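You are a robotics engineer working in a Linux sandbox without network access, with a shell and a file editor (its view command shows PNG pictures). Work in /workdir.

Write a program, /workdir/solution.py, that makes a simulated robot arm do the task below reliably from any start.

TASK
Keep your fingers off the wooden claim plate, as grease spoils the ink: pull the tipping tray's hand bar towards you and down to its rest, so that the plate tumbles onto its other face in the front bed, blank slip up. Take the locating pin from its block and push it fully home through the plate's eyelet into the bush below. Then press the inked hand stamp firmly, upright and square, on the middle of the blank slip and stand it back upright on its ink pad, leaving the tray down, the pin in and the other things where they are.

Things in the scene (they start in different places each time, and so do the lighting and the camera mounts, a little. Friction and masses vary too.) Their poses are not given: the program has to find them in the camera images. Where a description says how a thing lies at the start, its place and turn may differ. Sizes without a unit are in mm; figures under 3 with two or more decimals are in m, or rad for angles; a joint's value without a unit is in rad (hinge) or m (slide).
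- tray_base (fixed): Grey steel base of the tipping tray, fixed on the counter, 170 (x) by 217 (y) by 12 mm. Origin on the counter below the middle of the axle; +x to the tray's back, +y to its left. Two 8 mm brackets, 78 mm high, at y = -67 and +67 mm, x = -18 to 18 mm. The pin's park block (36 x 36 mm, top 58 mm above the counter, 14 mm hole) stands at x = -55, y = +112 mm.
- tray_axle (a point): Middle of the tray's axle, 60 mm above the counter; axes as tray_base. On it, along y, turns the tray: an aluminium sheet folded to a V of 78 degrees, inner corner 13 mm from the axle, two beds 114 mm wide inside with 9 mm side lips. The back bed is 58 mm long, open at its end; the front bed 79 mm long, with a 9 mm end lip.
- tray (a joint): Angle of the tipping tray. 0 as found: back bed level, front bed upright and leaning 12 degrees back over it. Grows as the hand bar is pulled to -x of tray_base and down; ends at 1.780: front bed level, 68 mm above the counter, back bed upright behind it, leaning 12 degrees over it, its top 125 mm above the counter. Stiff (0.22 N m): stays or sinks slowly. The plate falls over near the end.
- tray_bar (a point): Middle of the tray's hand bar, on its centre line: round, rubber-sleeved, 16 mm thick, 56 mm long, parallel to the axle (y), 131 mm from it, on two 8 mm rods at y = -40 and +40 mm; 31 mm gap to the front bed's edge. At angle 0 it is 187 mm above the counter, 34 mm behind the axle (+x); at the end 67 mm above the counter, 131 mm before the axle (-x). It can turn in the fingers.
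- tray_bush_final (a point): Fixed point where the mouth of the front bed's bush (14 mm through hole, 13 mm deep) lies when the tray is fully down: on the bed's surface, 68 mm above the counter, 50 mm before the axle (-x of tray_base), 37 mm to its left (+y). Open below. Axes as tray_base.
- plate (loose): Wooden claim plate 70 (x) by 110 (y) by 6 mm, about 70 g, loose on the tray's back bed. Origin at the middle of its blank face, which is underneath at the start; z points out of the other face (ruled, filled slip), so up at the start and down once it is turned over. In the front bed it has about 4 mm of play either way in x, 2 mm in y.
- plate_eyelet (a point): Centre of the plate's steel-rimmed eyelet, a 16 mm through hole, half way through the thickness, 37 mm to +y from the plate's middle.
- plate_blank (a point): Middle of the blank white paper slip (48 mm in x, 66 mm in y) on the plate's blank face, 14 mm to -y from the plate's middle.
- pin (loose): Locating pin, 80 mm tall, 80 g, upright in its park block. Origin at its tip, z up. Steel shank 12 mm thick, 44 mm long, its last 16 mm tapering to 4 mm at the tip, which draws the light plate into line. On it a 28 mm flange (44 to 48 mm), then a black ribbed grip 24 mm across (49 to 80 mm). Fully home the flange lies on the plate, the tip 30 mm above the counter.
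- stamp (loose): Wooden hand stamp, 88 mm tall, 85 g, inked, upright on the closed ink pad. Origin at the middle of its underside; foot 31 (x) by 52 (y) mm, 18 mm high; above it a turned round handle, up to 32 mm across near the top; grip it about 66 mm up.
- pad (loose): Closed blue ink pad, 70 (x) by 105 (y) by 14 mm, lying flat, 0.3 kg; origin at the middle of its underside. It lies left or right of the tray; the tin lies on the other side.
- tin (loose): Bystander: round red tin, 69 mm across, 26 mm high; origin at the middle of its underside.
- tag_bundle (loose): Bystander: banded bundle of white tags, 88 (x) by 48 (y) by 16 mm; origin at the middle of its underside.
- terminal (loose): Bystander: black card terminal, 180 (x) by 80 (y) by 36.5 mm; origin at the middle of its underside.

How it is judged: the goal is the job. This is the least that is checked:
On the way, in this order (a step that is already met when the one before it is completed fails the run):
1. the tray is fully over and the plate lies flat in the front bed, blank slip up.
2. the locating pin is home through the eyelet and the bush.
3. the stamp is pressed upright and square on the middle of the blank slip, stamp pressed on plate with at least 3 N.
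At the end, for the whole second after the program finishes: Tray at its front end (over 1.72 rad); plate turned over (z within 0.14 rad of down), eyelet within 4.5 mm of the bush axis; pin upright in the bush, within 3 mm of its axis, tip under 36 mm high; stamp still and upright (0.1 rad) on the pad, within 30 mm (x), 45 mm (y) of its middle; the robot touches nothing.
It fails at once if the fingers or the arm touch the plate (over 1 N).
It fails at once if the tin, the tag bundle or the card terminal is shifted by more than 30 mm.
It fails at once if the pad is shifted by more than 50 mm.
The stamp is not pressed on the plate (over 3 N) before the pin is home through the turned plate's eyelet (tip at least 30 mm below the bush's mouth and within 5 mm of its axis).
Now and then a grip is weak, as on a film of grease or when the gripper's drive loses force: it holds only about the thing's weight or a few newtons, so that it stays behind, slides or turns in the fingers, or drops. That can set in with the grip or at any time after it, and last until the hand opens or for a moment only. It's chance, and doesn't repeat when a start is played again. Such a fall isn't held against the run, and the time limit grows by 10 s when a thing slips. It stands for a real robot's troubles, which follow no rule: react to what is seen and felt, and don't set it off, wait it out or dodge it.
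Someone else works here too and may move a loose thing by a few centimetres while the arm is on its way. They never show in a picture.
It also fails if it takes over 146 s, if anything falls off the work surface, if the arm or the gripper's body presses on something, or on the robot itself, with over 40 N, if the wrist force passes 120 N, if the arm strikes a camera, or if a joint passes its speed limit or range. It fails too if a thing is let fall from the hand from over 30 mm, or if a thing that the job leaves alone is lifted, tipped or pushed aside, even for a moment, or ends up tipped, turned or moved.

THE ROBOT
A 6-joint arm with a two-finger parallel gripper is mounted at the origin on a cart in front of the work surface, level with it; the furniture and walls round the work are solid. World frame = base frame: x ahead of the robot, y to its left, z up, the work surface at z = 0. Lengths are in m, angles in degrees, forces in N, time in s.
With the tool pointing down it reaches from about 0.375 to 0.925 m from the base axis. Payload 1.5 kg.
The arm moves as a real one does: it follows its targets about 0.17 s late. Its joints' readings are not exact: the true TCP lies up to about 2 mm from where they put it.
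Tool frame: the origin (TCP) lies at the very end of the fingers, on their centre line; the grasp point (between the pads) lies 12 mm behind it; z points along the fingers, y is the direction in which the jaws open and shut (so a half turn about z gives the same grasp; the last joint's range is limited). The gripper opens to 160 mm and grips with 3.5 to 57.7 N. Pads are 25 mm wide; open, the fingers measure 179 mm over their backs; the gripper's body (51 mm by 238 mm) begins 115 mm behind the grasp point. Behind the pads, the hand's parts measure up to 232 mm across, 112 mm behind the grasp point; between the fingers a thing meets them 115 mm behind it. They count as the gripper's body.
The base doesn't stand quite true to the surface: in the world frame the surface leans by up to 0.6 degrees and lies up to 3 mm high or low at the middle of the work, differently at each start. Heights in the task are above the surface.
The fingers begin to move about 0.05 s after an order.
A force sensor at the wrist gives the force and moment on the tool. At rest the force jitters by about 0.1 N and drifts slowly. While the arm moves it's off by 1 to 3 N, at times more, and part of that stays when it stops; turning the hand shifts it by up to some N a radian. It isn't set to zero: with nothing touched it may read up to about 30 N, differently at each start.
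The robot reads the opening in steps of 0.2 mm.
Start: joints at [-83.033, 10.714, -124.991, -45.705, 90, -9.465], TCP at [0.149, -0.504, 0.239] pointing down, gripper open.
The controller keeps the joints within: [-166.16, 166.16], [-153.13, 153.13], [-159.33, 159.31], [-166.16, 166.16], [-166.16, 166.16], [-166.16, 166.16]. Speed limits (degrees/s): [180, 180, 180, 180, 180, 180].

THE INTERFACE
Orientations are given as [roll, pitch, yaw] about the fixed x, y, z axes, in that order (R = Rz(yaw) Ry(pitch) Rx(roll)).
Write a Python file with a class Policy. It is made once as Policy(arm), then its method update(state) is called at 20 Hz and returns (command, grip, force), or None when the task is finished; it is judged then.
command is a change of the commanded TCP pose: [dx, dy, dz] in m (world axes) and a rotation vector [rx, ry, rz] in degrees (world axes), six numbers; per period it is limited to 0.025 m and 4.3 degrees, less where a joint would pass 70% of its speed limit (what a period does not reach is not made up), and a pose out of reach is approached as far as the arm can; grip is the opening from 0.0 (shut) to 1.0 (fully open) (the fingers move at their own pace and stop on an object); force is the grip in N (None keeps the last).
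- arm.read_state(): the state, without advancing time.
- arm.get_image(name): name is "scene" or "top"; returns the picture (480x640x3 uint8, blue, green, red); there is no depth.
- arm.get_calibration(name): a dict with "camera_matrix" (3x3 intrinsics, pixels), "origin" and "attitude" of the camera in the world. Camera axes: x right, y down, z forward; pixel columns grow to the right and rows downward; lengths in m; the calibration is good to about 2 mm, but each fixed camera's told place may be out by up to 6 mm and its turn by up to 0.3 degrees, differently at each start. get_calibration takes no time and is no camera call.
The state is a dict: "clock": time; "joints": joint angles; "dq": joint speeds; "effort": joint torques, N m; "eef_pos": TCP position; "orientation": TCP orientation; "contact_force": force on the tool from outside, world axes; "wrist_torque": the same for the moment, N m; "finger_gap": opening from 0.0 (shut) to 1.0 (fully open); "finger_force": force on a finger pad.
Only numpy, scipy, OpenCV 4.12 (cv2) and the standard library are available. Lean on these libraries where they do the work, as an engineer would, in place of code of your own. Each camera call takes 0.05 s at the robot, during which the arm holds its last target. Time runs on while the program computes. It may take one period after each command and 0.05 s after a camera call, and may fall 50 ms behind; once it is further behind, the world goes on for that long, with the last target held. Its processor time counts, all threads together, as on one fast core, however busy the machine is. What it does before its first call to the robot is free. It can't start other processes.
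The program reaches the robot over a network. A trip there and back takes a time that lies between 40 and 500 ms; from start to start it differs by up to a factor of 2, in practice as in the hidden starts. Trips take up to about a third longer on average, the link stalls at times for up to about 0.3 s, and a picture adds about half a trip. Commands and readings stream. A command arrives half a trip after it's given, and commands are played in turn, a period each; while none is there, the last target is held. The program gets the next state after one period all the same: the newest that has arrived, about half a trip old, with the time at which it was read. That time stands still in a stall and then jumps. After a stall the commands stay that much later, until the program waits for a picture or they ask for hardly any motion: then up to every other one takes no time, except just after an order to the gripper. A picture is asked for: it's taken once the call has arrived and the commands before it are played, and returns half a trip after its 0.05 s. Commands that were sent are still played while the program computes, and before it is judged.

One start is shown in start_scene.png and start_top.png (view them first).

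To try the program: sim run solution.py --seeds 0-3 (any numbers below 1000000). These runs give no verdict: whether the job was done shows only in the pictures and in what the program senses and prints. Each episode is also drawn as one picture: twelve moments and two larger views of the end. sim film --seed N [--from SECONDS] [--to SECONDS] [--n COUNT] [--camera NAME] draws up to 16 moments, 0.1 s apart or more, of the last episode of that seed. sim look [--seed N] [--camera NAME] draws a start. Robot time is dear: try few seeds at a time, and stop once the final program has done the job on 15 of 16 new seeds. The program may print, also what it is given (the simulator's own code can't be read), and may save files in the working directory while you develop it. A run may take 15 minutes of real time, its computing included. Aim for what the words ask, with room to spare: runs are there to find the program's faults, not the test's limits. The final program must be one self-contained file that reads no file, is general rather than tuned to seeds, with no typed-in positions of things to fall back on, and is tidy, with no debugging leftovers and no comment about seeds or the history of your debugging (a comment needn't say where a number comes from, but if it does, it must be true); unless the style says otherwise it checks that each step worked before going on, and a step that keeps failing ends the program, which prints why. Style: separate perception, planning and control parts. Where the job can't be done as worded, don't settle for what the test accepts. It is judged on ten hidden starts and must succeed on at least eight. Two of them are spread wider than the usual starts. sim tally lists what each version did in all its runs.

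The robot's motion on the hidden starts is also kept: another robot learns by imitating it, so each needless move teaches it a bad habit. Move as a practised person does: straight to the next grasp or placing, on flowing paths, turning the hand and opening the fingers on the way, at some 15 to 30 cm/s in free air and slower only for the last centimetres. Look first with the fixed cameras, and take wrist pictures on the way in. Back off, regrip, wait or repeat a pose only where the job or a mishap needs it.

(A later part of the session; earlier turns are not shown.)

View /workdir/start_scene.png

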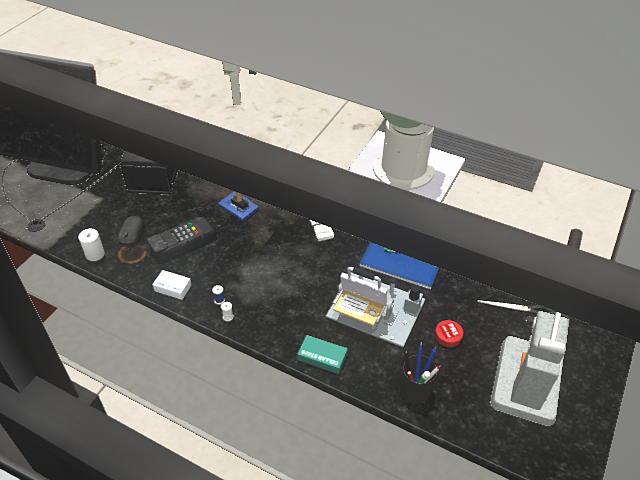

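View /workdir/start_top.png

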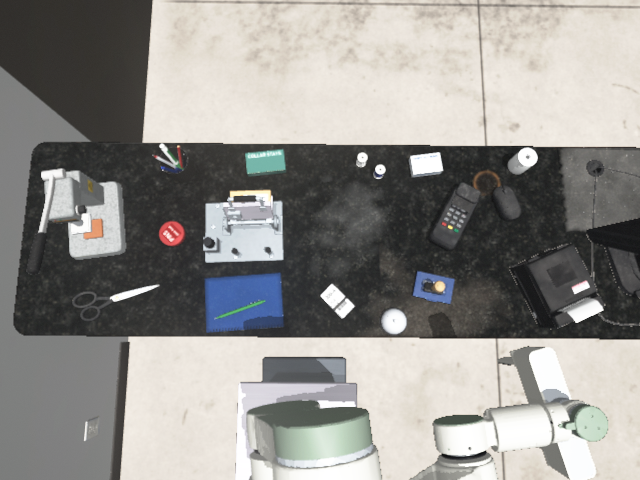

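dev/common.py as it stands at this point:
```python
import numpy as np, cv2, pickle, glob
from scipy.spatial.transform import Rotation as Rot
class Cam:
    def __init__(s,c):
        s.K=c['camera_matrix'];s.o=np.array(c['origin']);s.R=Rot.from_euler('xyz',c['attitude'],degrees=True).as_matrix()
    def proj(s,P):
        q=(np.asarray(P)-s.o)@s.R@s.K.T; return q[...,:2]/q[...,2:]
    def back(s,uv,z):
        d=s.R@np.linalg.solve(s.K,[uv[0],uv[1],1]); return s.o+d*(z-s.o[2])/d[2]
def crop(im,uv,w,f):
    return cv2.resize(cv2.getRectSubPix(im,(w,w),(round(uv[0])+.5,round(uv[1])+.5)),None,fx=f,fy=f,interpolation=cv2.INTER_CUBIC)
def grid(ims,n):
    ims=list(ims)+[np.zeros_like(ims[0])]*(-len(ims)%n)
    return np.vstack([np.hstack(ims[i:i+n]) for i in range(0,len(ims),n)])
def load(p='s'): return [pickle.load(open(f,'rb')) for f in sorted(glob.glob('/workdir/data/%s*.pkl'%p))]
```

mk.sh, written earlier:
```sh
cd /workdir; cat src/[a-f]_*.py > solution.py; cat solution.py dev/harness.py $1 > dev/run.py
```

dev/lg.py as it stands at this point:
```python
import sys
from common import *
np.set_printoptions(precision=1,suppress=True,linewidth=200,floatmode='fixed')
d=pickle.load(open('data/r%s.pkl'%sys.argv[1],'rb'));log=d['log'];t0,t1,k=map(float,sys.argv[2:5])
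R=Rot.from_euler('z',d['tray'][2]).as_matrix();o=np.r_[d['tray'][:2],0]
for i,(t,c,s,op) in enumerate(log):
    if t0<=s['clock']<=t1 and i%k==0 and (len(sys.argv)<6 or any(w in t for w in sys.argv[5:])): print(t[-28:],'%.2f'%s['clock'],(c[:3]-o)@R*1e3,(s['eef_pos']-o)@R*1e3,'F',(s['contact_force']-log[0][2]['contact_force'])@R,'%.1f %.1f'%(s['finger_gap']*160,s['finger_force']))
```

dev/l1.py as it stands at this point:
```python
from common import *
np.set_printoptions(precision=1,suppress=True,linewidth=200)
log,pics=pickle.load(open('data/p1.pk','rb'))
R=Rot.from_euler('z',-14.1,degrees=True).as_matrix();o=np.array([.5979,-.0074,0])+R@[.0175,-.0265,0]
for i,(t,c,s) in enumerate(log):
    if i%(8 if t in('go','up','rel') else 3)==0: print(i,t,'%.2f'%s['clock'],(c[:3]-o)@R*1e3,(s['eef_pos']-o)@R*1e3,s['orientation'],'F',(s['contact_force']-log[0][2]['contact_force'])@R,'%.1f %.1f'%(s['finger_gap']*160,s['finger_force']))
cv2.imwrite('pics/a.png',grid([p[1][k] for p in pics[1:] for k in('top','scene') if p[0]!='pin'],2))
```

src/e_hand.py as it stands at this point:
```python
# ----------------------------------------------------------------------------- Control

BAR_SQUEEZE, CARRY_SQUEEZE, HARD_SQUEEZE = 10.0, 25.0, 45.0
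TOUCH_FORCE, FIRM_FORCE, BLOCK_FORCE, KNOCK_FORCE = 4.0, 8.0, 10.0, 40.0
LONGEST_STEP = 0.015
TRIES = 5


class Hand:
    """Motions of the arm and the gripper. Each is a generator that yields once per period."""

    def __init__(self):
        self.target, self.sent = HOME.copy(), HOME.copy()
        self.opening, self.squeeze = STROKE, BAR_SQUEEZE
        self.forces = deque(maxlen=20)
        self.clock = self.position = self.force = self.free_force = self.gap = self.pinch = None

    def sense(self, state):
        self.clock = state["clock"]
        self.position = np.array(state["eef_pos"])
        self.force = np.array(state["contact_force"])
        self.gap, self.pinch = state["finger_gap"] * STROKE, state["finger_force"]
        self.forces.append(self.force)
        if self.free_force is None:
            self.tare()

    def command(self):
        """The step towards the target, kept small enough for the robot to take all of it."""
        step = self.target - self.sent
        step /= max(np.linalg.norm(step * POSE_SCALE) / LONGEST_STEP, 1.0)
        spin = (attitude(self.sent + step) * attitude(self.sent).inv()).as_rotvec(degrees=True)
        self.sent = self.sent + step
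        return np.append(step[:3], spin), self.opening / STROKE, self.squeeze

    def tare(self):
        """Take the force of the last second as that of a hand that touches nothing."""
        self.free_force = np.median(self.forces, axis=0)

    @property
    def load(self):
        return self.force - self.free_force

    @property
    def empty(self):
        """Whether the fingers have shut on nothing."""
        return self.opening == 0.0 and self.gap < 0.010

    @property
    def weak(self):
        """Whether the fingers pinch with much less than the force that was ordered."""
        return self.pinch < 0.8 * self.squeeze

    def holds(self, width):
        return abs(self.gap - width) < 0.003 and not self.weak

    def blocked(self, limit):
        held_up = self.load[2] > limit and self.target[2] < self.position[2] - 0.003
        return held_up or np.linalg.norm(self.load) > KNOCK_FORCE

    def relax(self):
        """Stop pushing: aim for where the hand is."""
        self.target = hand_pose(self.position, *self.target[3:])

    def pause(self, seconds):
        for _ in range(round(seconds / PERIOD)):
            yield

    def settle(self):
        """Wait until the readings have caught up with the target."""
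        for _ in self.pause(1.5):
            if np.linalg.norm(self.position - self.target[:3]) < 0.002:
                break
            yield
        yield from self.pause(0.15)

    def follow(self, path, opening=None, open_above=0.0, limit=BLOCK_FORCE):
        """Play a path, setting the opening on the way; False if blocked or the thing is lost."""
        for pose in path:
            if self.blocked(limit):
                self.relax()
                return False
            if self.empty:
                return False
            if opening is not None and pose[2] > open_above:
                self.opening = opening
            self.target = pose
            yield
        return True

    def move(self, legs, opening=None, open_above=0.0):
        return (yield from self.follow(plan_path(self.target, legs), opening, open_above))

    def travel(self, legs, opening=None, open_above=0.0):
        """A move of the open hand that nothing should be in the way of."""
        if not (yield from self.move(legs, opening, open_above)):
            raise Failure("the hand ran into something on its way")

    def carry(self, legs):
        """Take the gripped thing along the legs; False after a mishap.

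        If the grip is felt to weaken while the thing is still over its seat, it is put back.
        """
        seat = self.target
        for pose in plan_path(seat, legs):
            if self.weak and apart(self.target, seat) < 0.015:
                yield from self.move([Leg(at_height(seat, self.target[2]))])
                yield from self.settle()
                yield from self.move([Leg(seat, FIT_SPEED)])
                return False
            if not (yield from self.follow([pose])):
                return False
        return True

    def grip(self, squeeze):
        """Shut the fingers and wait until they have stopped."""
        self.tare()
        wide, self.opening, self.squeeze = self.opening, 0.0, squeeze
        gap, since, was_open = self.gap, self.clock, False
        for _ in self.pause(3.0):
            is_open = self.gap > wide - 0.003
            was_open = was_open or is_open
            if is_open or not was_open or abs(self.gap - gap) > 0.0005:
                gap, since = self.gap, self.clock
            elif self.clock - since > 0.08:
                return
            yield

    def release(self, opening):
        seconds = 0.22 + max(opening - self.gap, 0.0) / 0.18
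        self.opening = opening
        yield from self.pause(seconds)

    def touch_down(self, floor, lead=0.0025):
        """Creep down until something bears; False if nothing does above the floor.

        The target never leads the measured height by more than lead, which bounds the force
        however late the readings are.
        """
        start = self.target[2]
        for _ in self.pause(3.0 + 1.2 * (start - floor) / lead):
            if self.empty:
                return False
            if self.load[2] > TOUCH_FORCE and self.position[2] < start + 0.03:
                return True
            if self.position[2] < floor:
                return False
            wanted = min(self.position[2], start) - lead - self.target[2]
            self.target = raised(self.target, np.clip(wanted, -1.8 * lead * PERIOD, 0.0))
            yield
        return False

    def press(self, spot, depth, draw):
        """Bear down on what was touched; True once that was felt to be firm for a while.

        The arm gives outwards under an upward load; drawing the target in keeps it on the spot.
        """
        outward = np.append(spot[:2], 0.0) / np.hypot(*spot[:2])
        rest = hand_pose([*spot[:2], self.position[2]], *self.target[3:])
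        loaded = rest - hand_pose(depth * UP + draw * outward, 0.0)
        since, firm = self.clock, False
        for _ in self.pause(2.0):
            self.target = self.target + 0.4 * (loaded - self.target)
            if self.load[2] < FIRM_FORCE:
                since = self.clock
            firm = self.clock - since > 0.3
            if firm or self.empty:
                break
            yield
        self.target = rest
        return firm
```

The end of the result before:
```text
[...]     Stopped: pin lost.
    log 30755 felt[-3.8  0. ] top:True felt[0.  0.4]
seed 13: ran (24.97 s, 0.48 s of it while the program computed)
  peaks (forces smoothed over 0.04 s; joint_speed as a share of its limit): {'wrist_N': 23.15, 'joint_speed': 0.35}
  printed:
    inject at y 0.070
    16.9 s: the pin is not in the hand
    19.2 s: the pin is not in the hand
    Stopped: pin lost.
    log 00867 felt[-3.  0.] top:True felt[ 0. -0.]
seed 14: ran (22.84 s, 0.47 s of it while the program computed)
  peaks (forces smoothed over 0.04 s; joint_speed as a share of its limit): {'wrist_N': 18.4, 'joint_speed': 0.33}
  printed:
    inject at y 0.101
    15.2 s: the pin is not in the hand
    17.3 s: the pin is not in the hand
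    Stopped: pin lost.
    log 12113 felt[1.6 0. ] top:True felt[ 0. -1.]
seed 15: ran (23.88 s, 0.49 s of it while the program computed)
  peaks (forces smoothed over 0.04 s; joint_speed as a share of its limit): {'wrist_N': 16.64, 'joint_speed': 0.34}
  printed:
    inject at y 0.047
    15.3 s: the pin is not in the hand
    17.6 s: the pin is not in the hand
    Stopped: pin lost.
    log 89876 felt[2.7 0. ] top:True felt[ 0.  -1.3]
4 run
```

```bash
cd /workdir; for k in 30755 00867 12113 89876; do cp data/r$k.pkl data/rp$k.pkl; done
cat > dev/v4.py <<'E'
import sys
from common import *
o=[]
for k in sys.argv[1:]:
    d=pickle.load(open('data/r%s.pkl'%k,'rb'));C={n:Cam(d['cal'][n]) for n in('top','scene')}
    R=Rot.from_euler('z',d['tray'][2]).as_matrix();c=np.r_[d['tray'][:2],0]+R@[-.05,.03,.05]
    for n,im,*_ in d['pics'][-2:]: o.append(crop(im,C[n].proj(c),120,4))
cv2.imwrite('pics/a.png',grid(o,4))
E
python3 dev/v4.py 30755 00867 12113 89876
sed -i 's/firm = self.clock - since > 0.3/firm = self.clock - since > 0.6/; s/for _ in self.pause(2.0):/for _ in self.pause(2.5):/' src/e_hand.py
sh dev/mk.sh dev/inj_drop.py; echo "WHAT='stamp'" >> dev/run.py; sim run dev/run.py --seeds 16-19
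```

View /workdir/pics/a.png

```text
seed 16: ran (73.3 s, 1.01 s of it while the program computed)
  peaks (forces smoothed over 0.04 s; joint_speed as a share of its limit): {'wrist_N': 31.31, 'joint_speed': 0.51}
  printed:
    20.3 s: the stamp is not where it was
    inject at y -0.087
    30.2 s: the stamp is not in the hand
    33.0 s: the stamp is not in the hand
    35.7 s: the stamp lies on its side
    Done: plate turned, pinned and stamped; stamp back on its pad.
    log 77009 felt[-1.1  0. ] top:True felt[0. 0.] scene:False scene:True scene:True scene:True
seed 17: stopped at 43.09 s: the arm or the gripper's body pressed on something with over 40 N (gripper body/arm wrist3 on label_press_c6) (43.09 s, 0.79 s of it while the program computed)
  peaks (forces smoothed over 0.04 s; joint_speed as a share of its limit): {'wrist_N': 43.91, 'joint_speed': 0.42}
  printed:
    inject at y 0.458
    24.9 s: the stamp is not in the hand
    36.5 s: the stamp is not in the hand
    37.8 s: the stamp is not where it was
seed 18: stopped at 47.56 s: the arm or the gripper's body pressed on something with over 40 N (gripper body/arm wrist3 on label_press_c6) (47.56 s, 0.62 s of it while the program computed)
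  peaks (forces smoothed over 0.04 s; joint_speed as a share of its limit): {'wrist_N': 42.21, 'joint_speed': 0.55}
  printed:
    14.3 s: the grip on the pin is poor
    inject at y 0.147
    28.5 s: the stamp is not in the hand
    31.2 s: the stamp lies on its side
seed 19: stopped at 38.63 s: the arm or the gripper's body pressed on something with over 40 N (arm wrist2 on label_press_c6) (38.63 s, 0.7 s of it while the program computed)
  peaks (forces smoothed over 0.04 s; joint_speed as a share of its limit): {'wrist_N': 28.87, 'joint_speed': 0.55}
  printed:
    inject at y 0.330
    23.3 s: the stamp is not in the hand
    25.8 s: the stamp lies on its side
seed 16 drawn, picture: /workdir/pics/film_35_16.png
seed 17 drawn, picture: /workdir/pics/film_35_17.png
seed 18 drawn, picture: /workdir/pics/film_35_18.png
seed 19 drawn, picture: /workdir/pics/film_35_19.png
4 run
```

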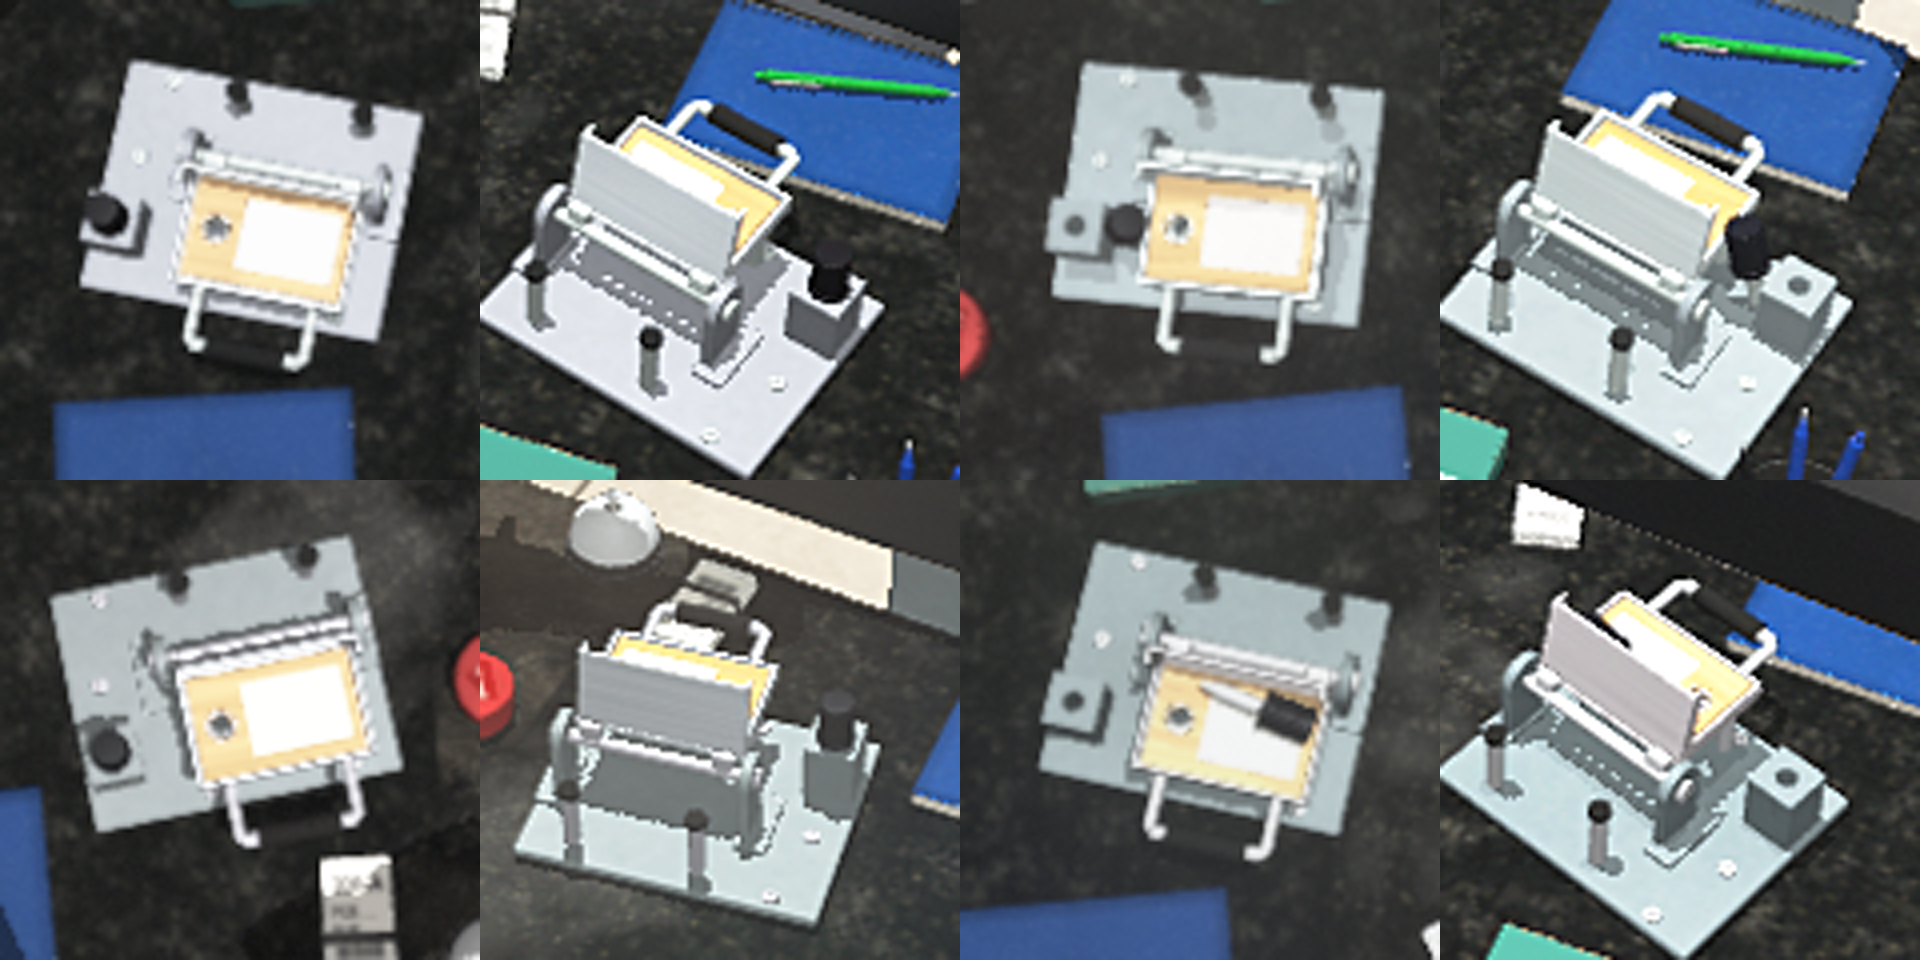

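```bash
cd /workdir; sim film --seed 17 --from 22 --to 43 --n 16 --camera scene;  cat > dev/v5.py <<'E'
import sys
from common import *
o=[]
for k in sys.argv[1:]:
    d=pickle.load(open('data/r%s.pkl'%k,'rb'));C={n:Cam(d['cal'][n]) for n in('top','scene')}
    for n,im,s,_ in d['pics']:
        o.append(crop(im,C[n].proj(np.r_[d['pad'][:2],.04]),90,3));cv2.putText(o[-1],'%s %.1f'%(k,s['clock']),(3,15),0,.5,(0,255,255))
cv2.imwrite('pics/a.png',grid(o,7))
E
python3 dev/v5.py 77009; cp data/r77009.pkl data/rs77009.pkl; ls -t pics | head -3
```

View /workdir/pics/a.png

View /workdir/pics/film_35_17.png

View /workdir/pics/film_35_18.png

View /workdir/pics/film_35_19.png

```text
picture: /workdir/pics/part_0_17.png
a.png
part_0_17.png
film_35_19.png
```

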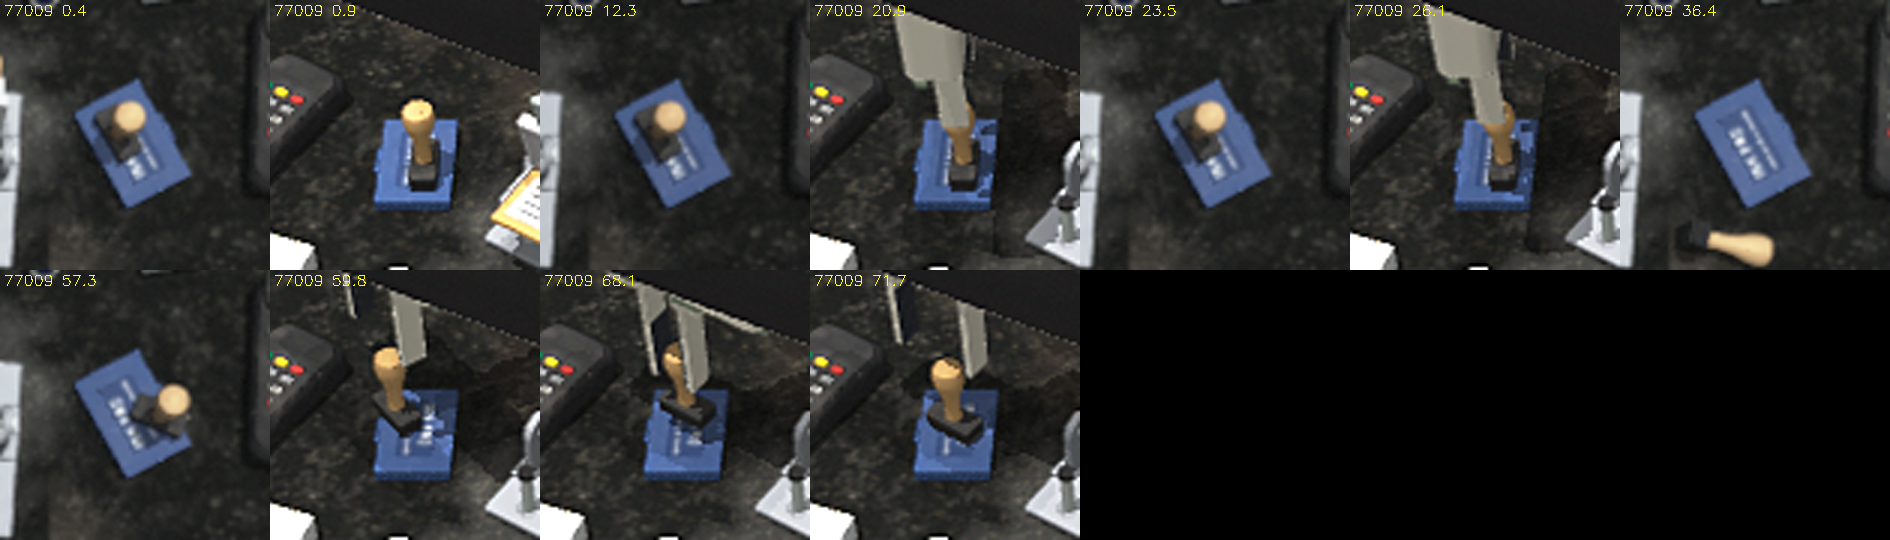

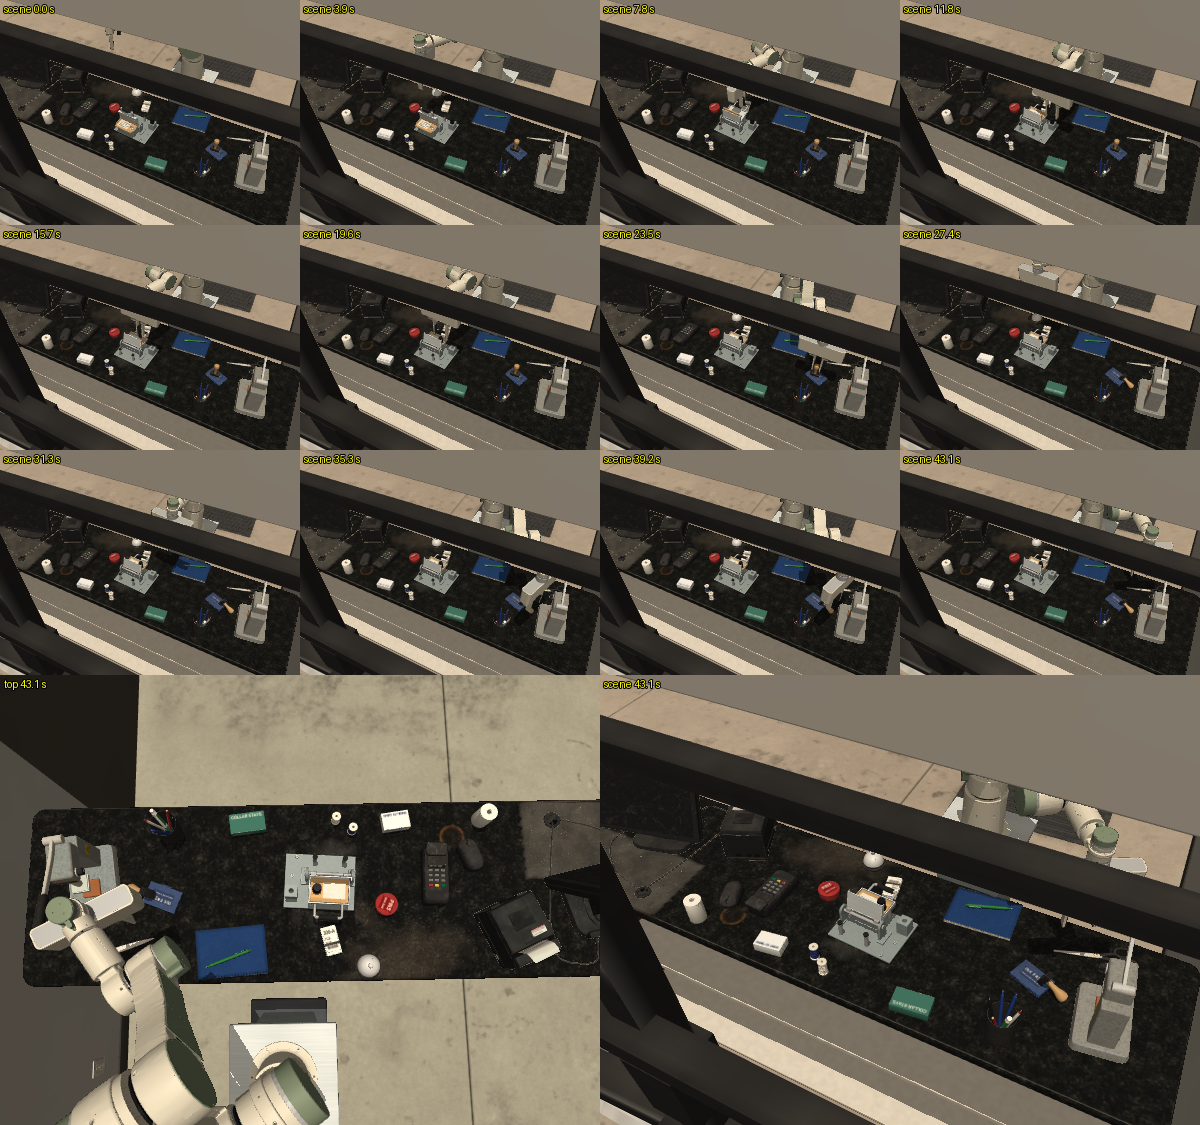

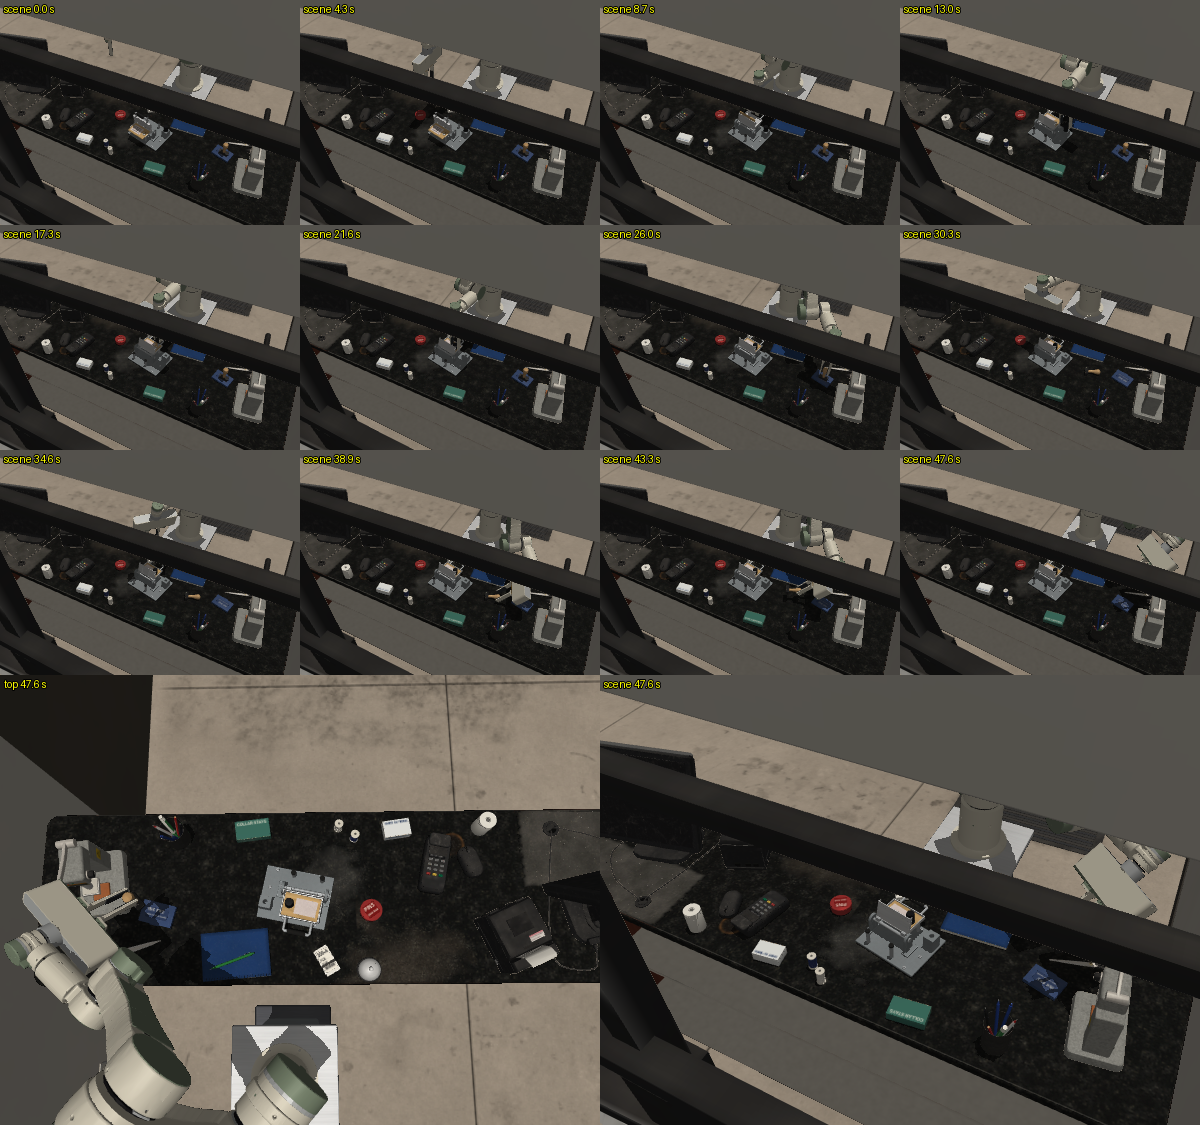

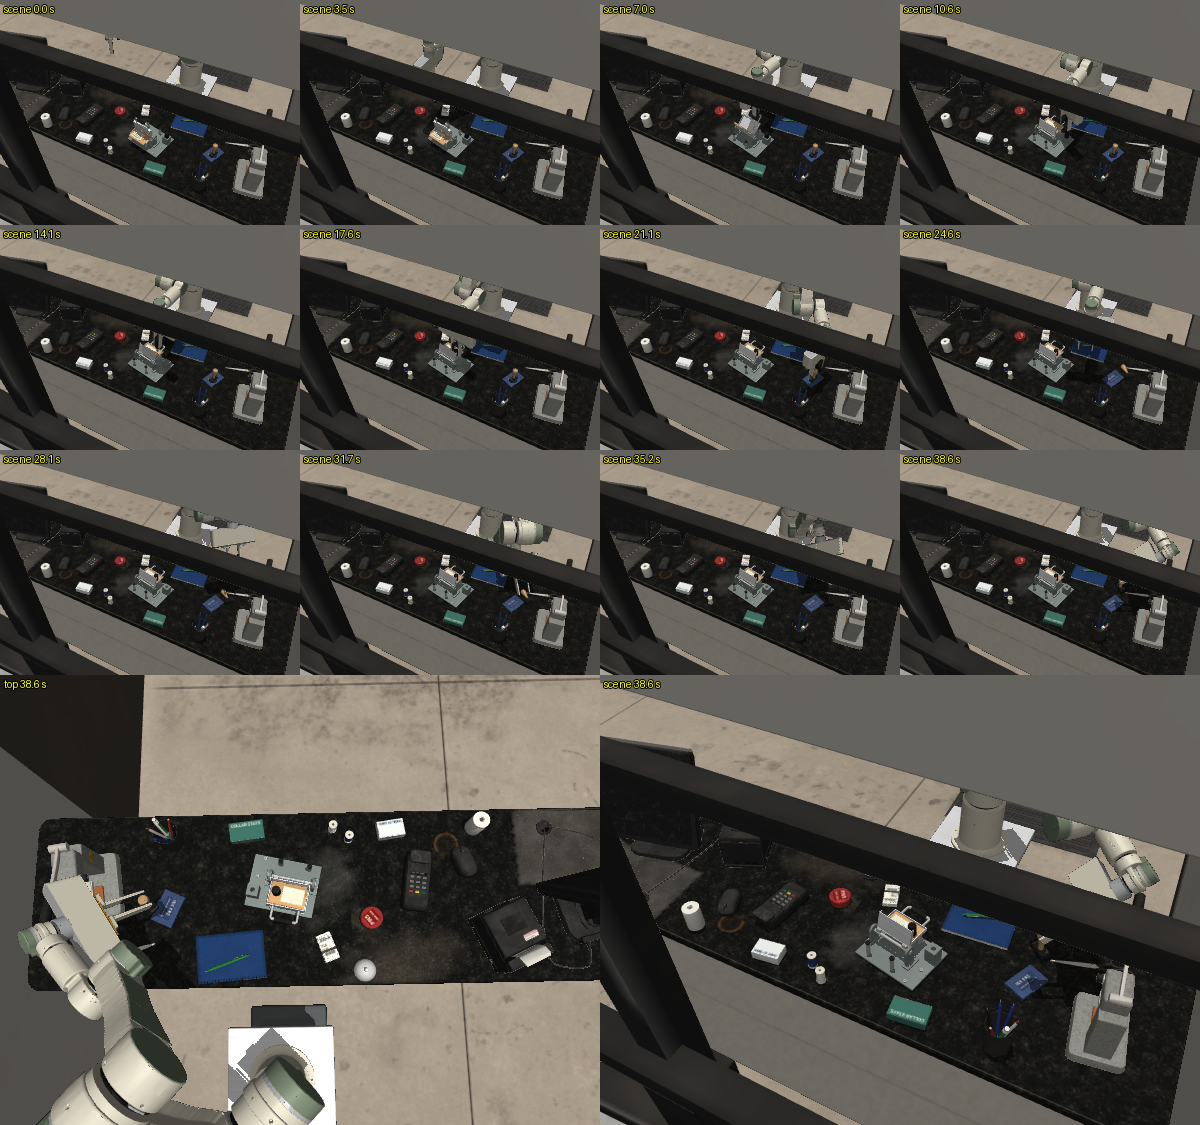

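```bash
cd /workdir; cat > dev/v6.py <<'E'
from common import *
D=load();o=[]
for i in (2,8):
    d=D[i];o+=[cv2.resize(d['top'][130:330,0:200],None,fx=4,fy=4,interpolation=2),cv2.resize(d['scene'][220:420,400:600],None,fx=4,fy=4,interpolation=2)]
cv2.imwrite('pics/a.png',(255*(grid(o,2)/255.)**.6).astype(np.uint8))
E
python3 dev/v6.py
```

View /workdir/pics/a.png

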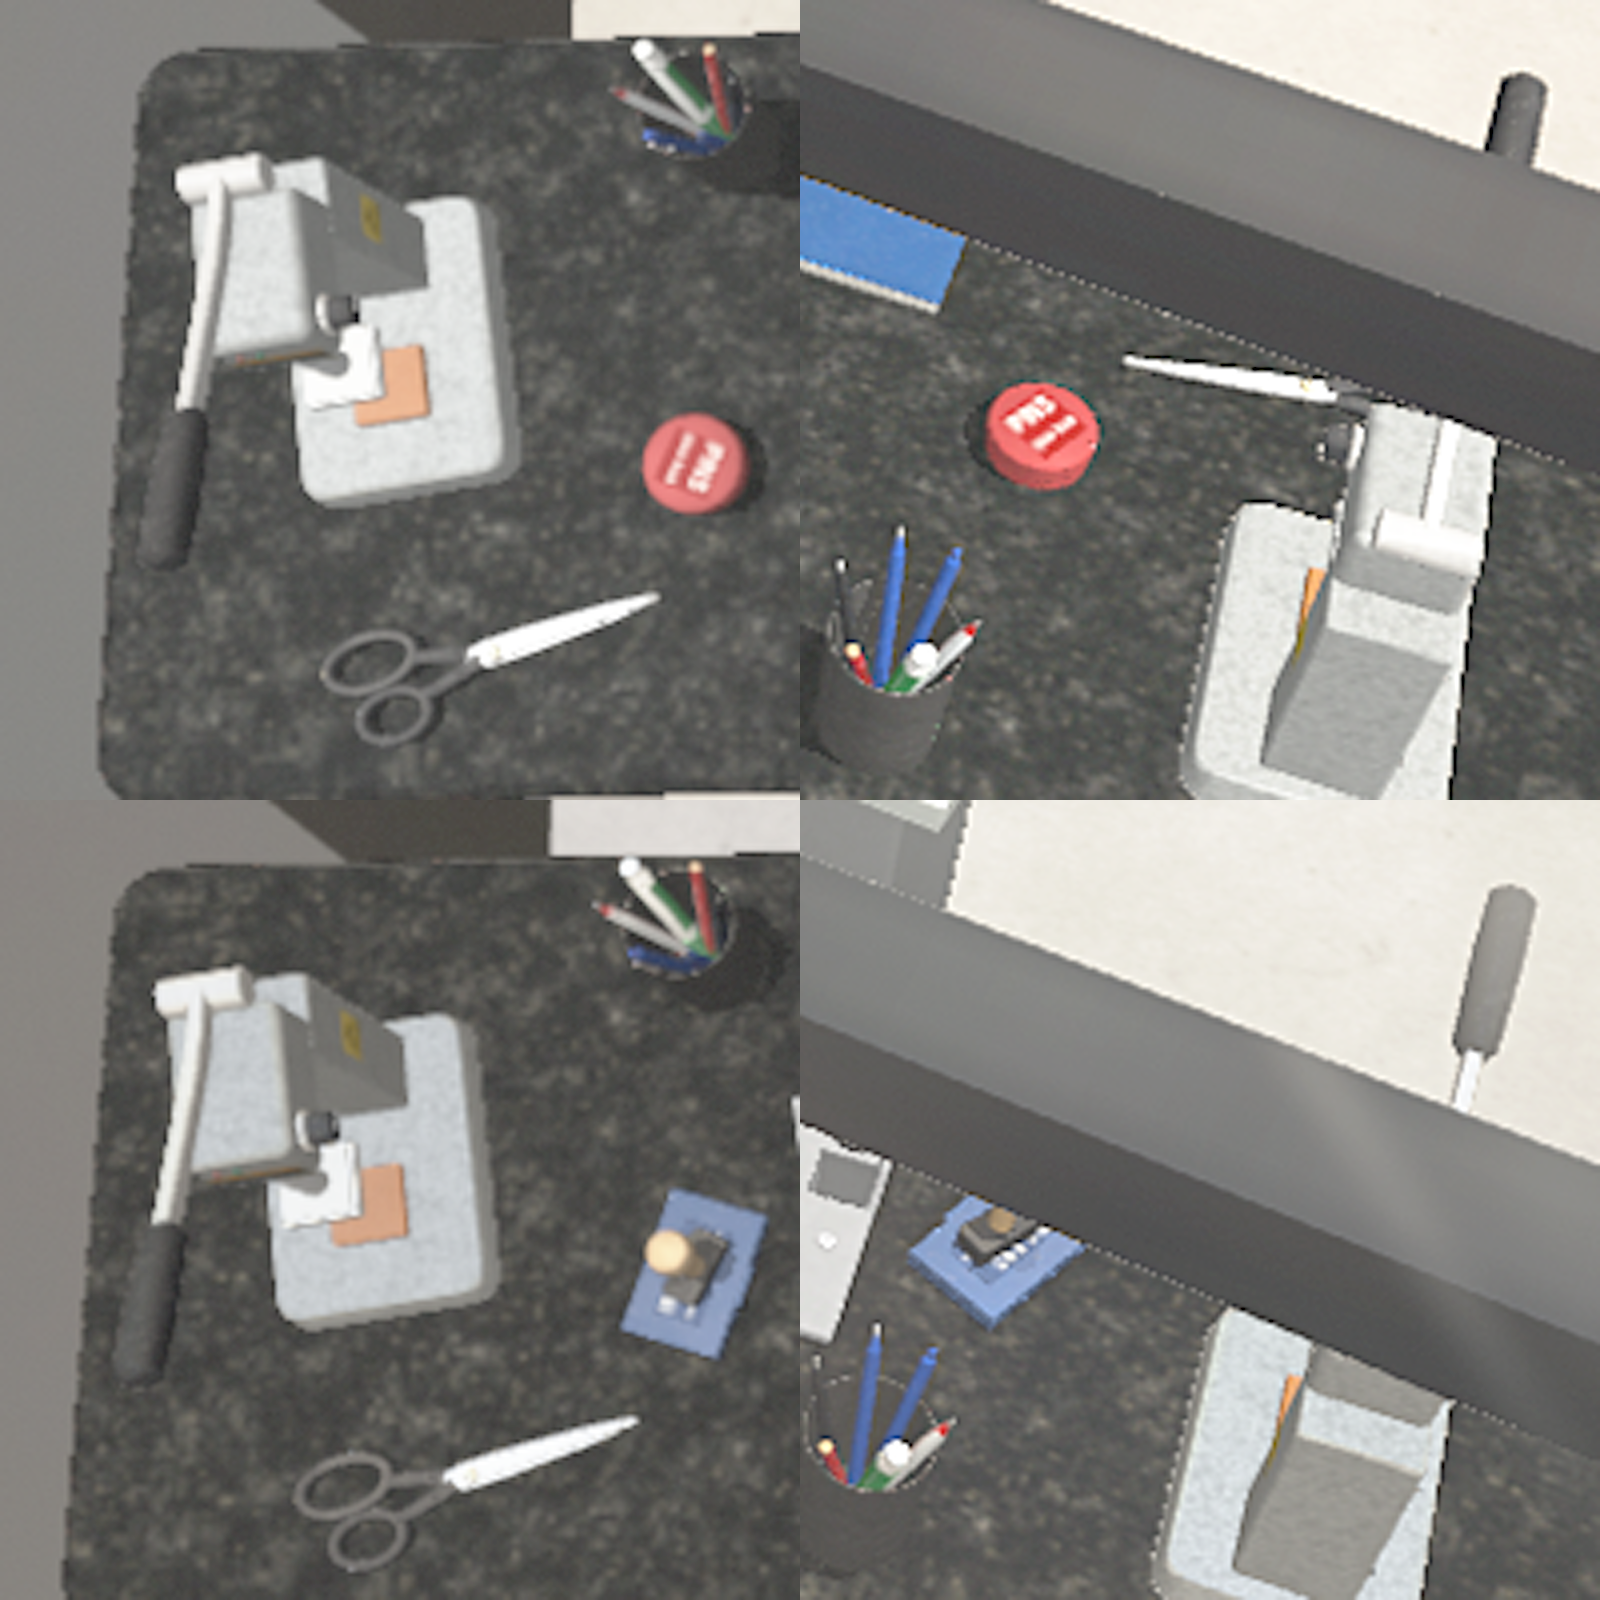

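```bash
cd /workdir; cat > dev/v7.py <<'E'
from common import *
from scipy.optimize import least_squares as L
np.set_printoptions(precision=3,suppress=True)
d=load()[2];T=Cam(d['top_cal']);S=Cam(d['scene_cal'])
for n,a,b in(('tip',(163,555),(1522,90)),('pivot',(222,178),(1430,545)),('knob',(340,310),(1335,440)),('whitepen',(643,50),(925,655)),('blue1',(648,135),(958,550)),('red',(620,92),(975,627))):
    a=(np.array(a)+.5)/4-.5+[0,130];b=(np.array(b)+.5-[800,0])/4-.5+[400,220]
    r=L(lambda p:np.r_[T.proj(p)-a,S.proj(p)-b],[.5,.5,.2]);print(n,r.x,r.cost)
for f in sorted(glob.glob('data/r[0-9]*.pkl')):
    d=pickle.load(open(f,'rb'));print(f,d['tray'],d['stamp'])
E
python3 dev/v7.py
```

```text
tip [0.417 0.548 0.355] 0.05478854394746522
pivot [0.657 0.585 0.253] 1.110809626414366
knob [0.582 0.526 0.214] 0.1689325525194666
whitepen [0.771 0.368 0.137] 1.5897393148762233
blue1 [0.708 0.36  0.15 ] 2.637276746805731
red [0.742 0.385 0.137] 3.677716321453123
data/r00867.pkl [ 0.598  0.153 -0.12 ] [ 0.435 -0.358  2.858]
data/r05215.pkl [ 0.581 -0.131 -0.177] [ 0.513  0.371 -0.177]
data/r12113.pkl [ 0.536 -0.1    0.184] [0.559 0.306 3.528]
data/r18852.pkl [ 0.603 -0.038 -0.245] [ 0.536 -0.29   2.948]
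data/r19100.pkl [0.588 0.138 0.142] [0.513 0.349 0.142]
data/r19491.pkl [ 0.61   0.094 -0.216] [0.497 0.36  3.082]
data/r30755.pkl [ 0.591  0.099 -0.164] [ 0.525 -0.252  2.825]
data/r31977.pkl [0.643 0.003 0.225] [0.548 0.318 0.427]
data/r34218.pkl [ 0.569 -0.09  -0.236] [ 0.624  0.22  -0.236]
data/r51330.pkl [ 0.609 -0.125 -0.206] [ 0.433 -0.329  2.516]
data/r53503.pkl [0.618 0.007 0.135] [ 0.507 -0.255  0.135]
data/r60825.pkl [ 0.602  0.064 -0.134] [ 0.513  0.343 -0.134]
data/r61524.pkl [ 0.579 -0.014 -0.061] [ 0.519 -0.273 -0.061]
data/r77009.pkl [ 0.572 -0.115 -0.075] [ 0.587 -0.307 -0.075]
data/r82933.pkl [ 0.592  0.078 -0.112] [ 0.61  -0.346  0.25 ]
data/r86012.pkl [ 0.628 -0.111  0.045] [0.551 0.393 2.457]
data/r89876.pkl [ 0.598  0.031 -0.227] [0.538 0.325 2.509]
```

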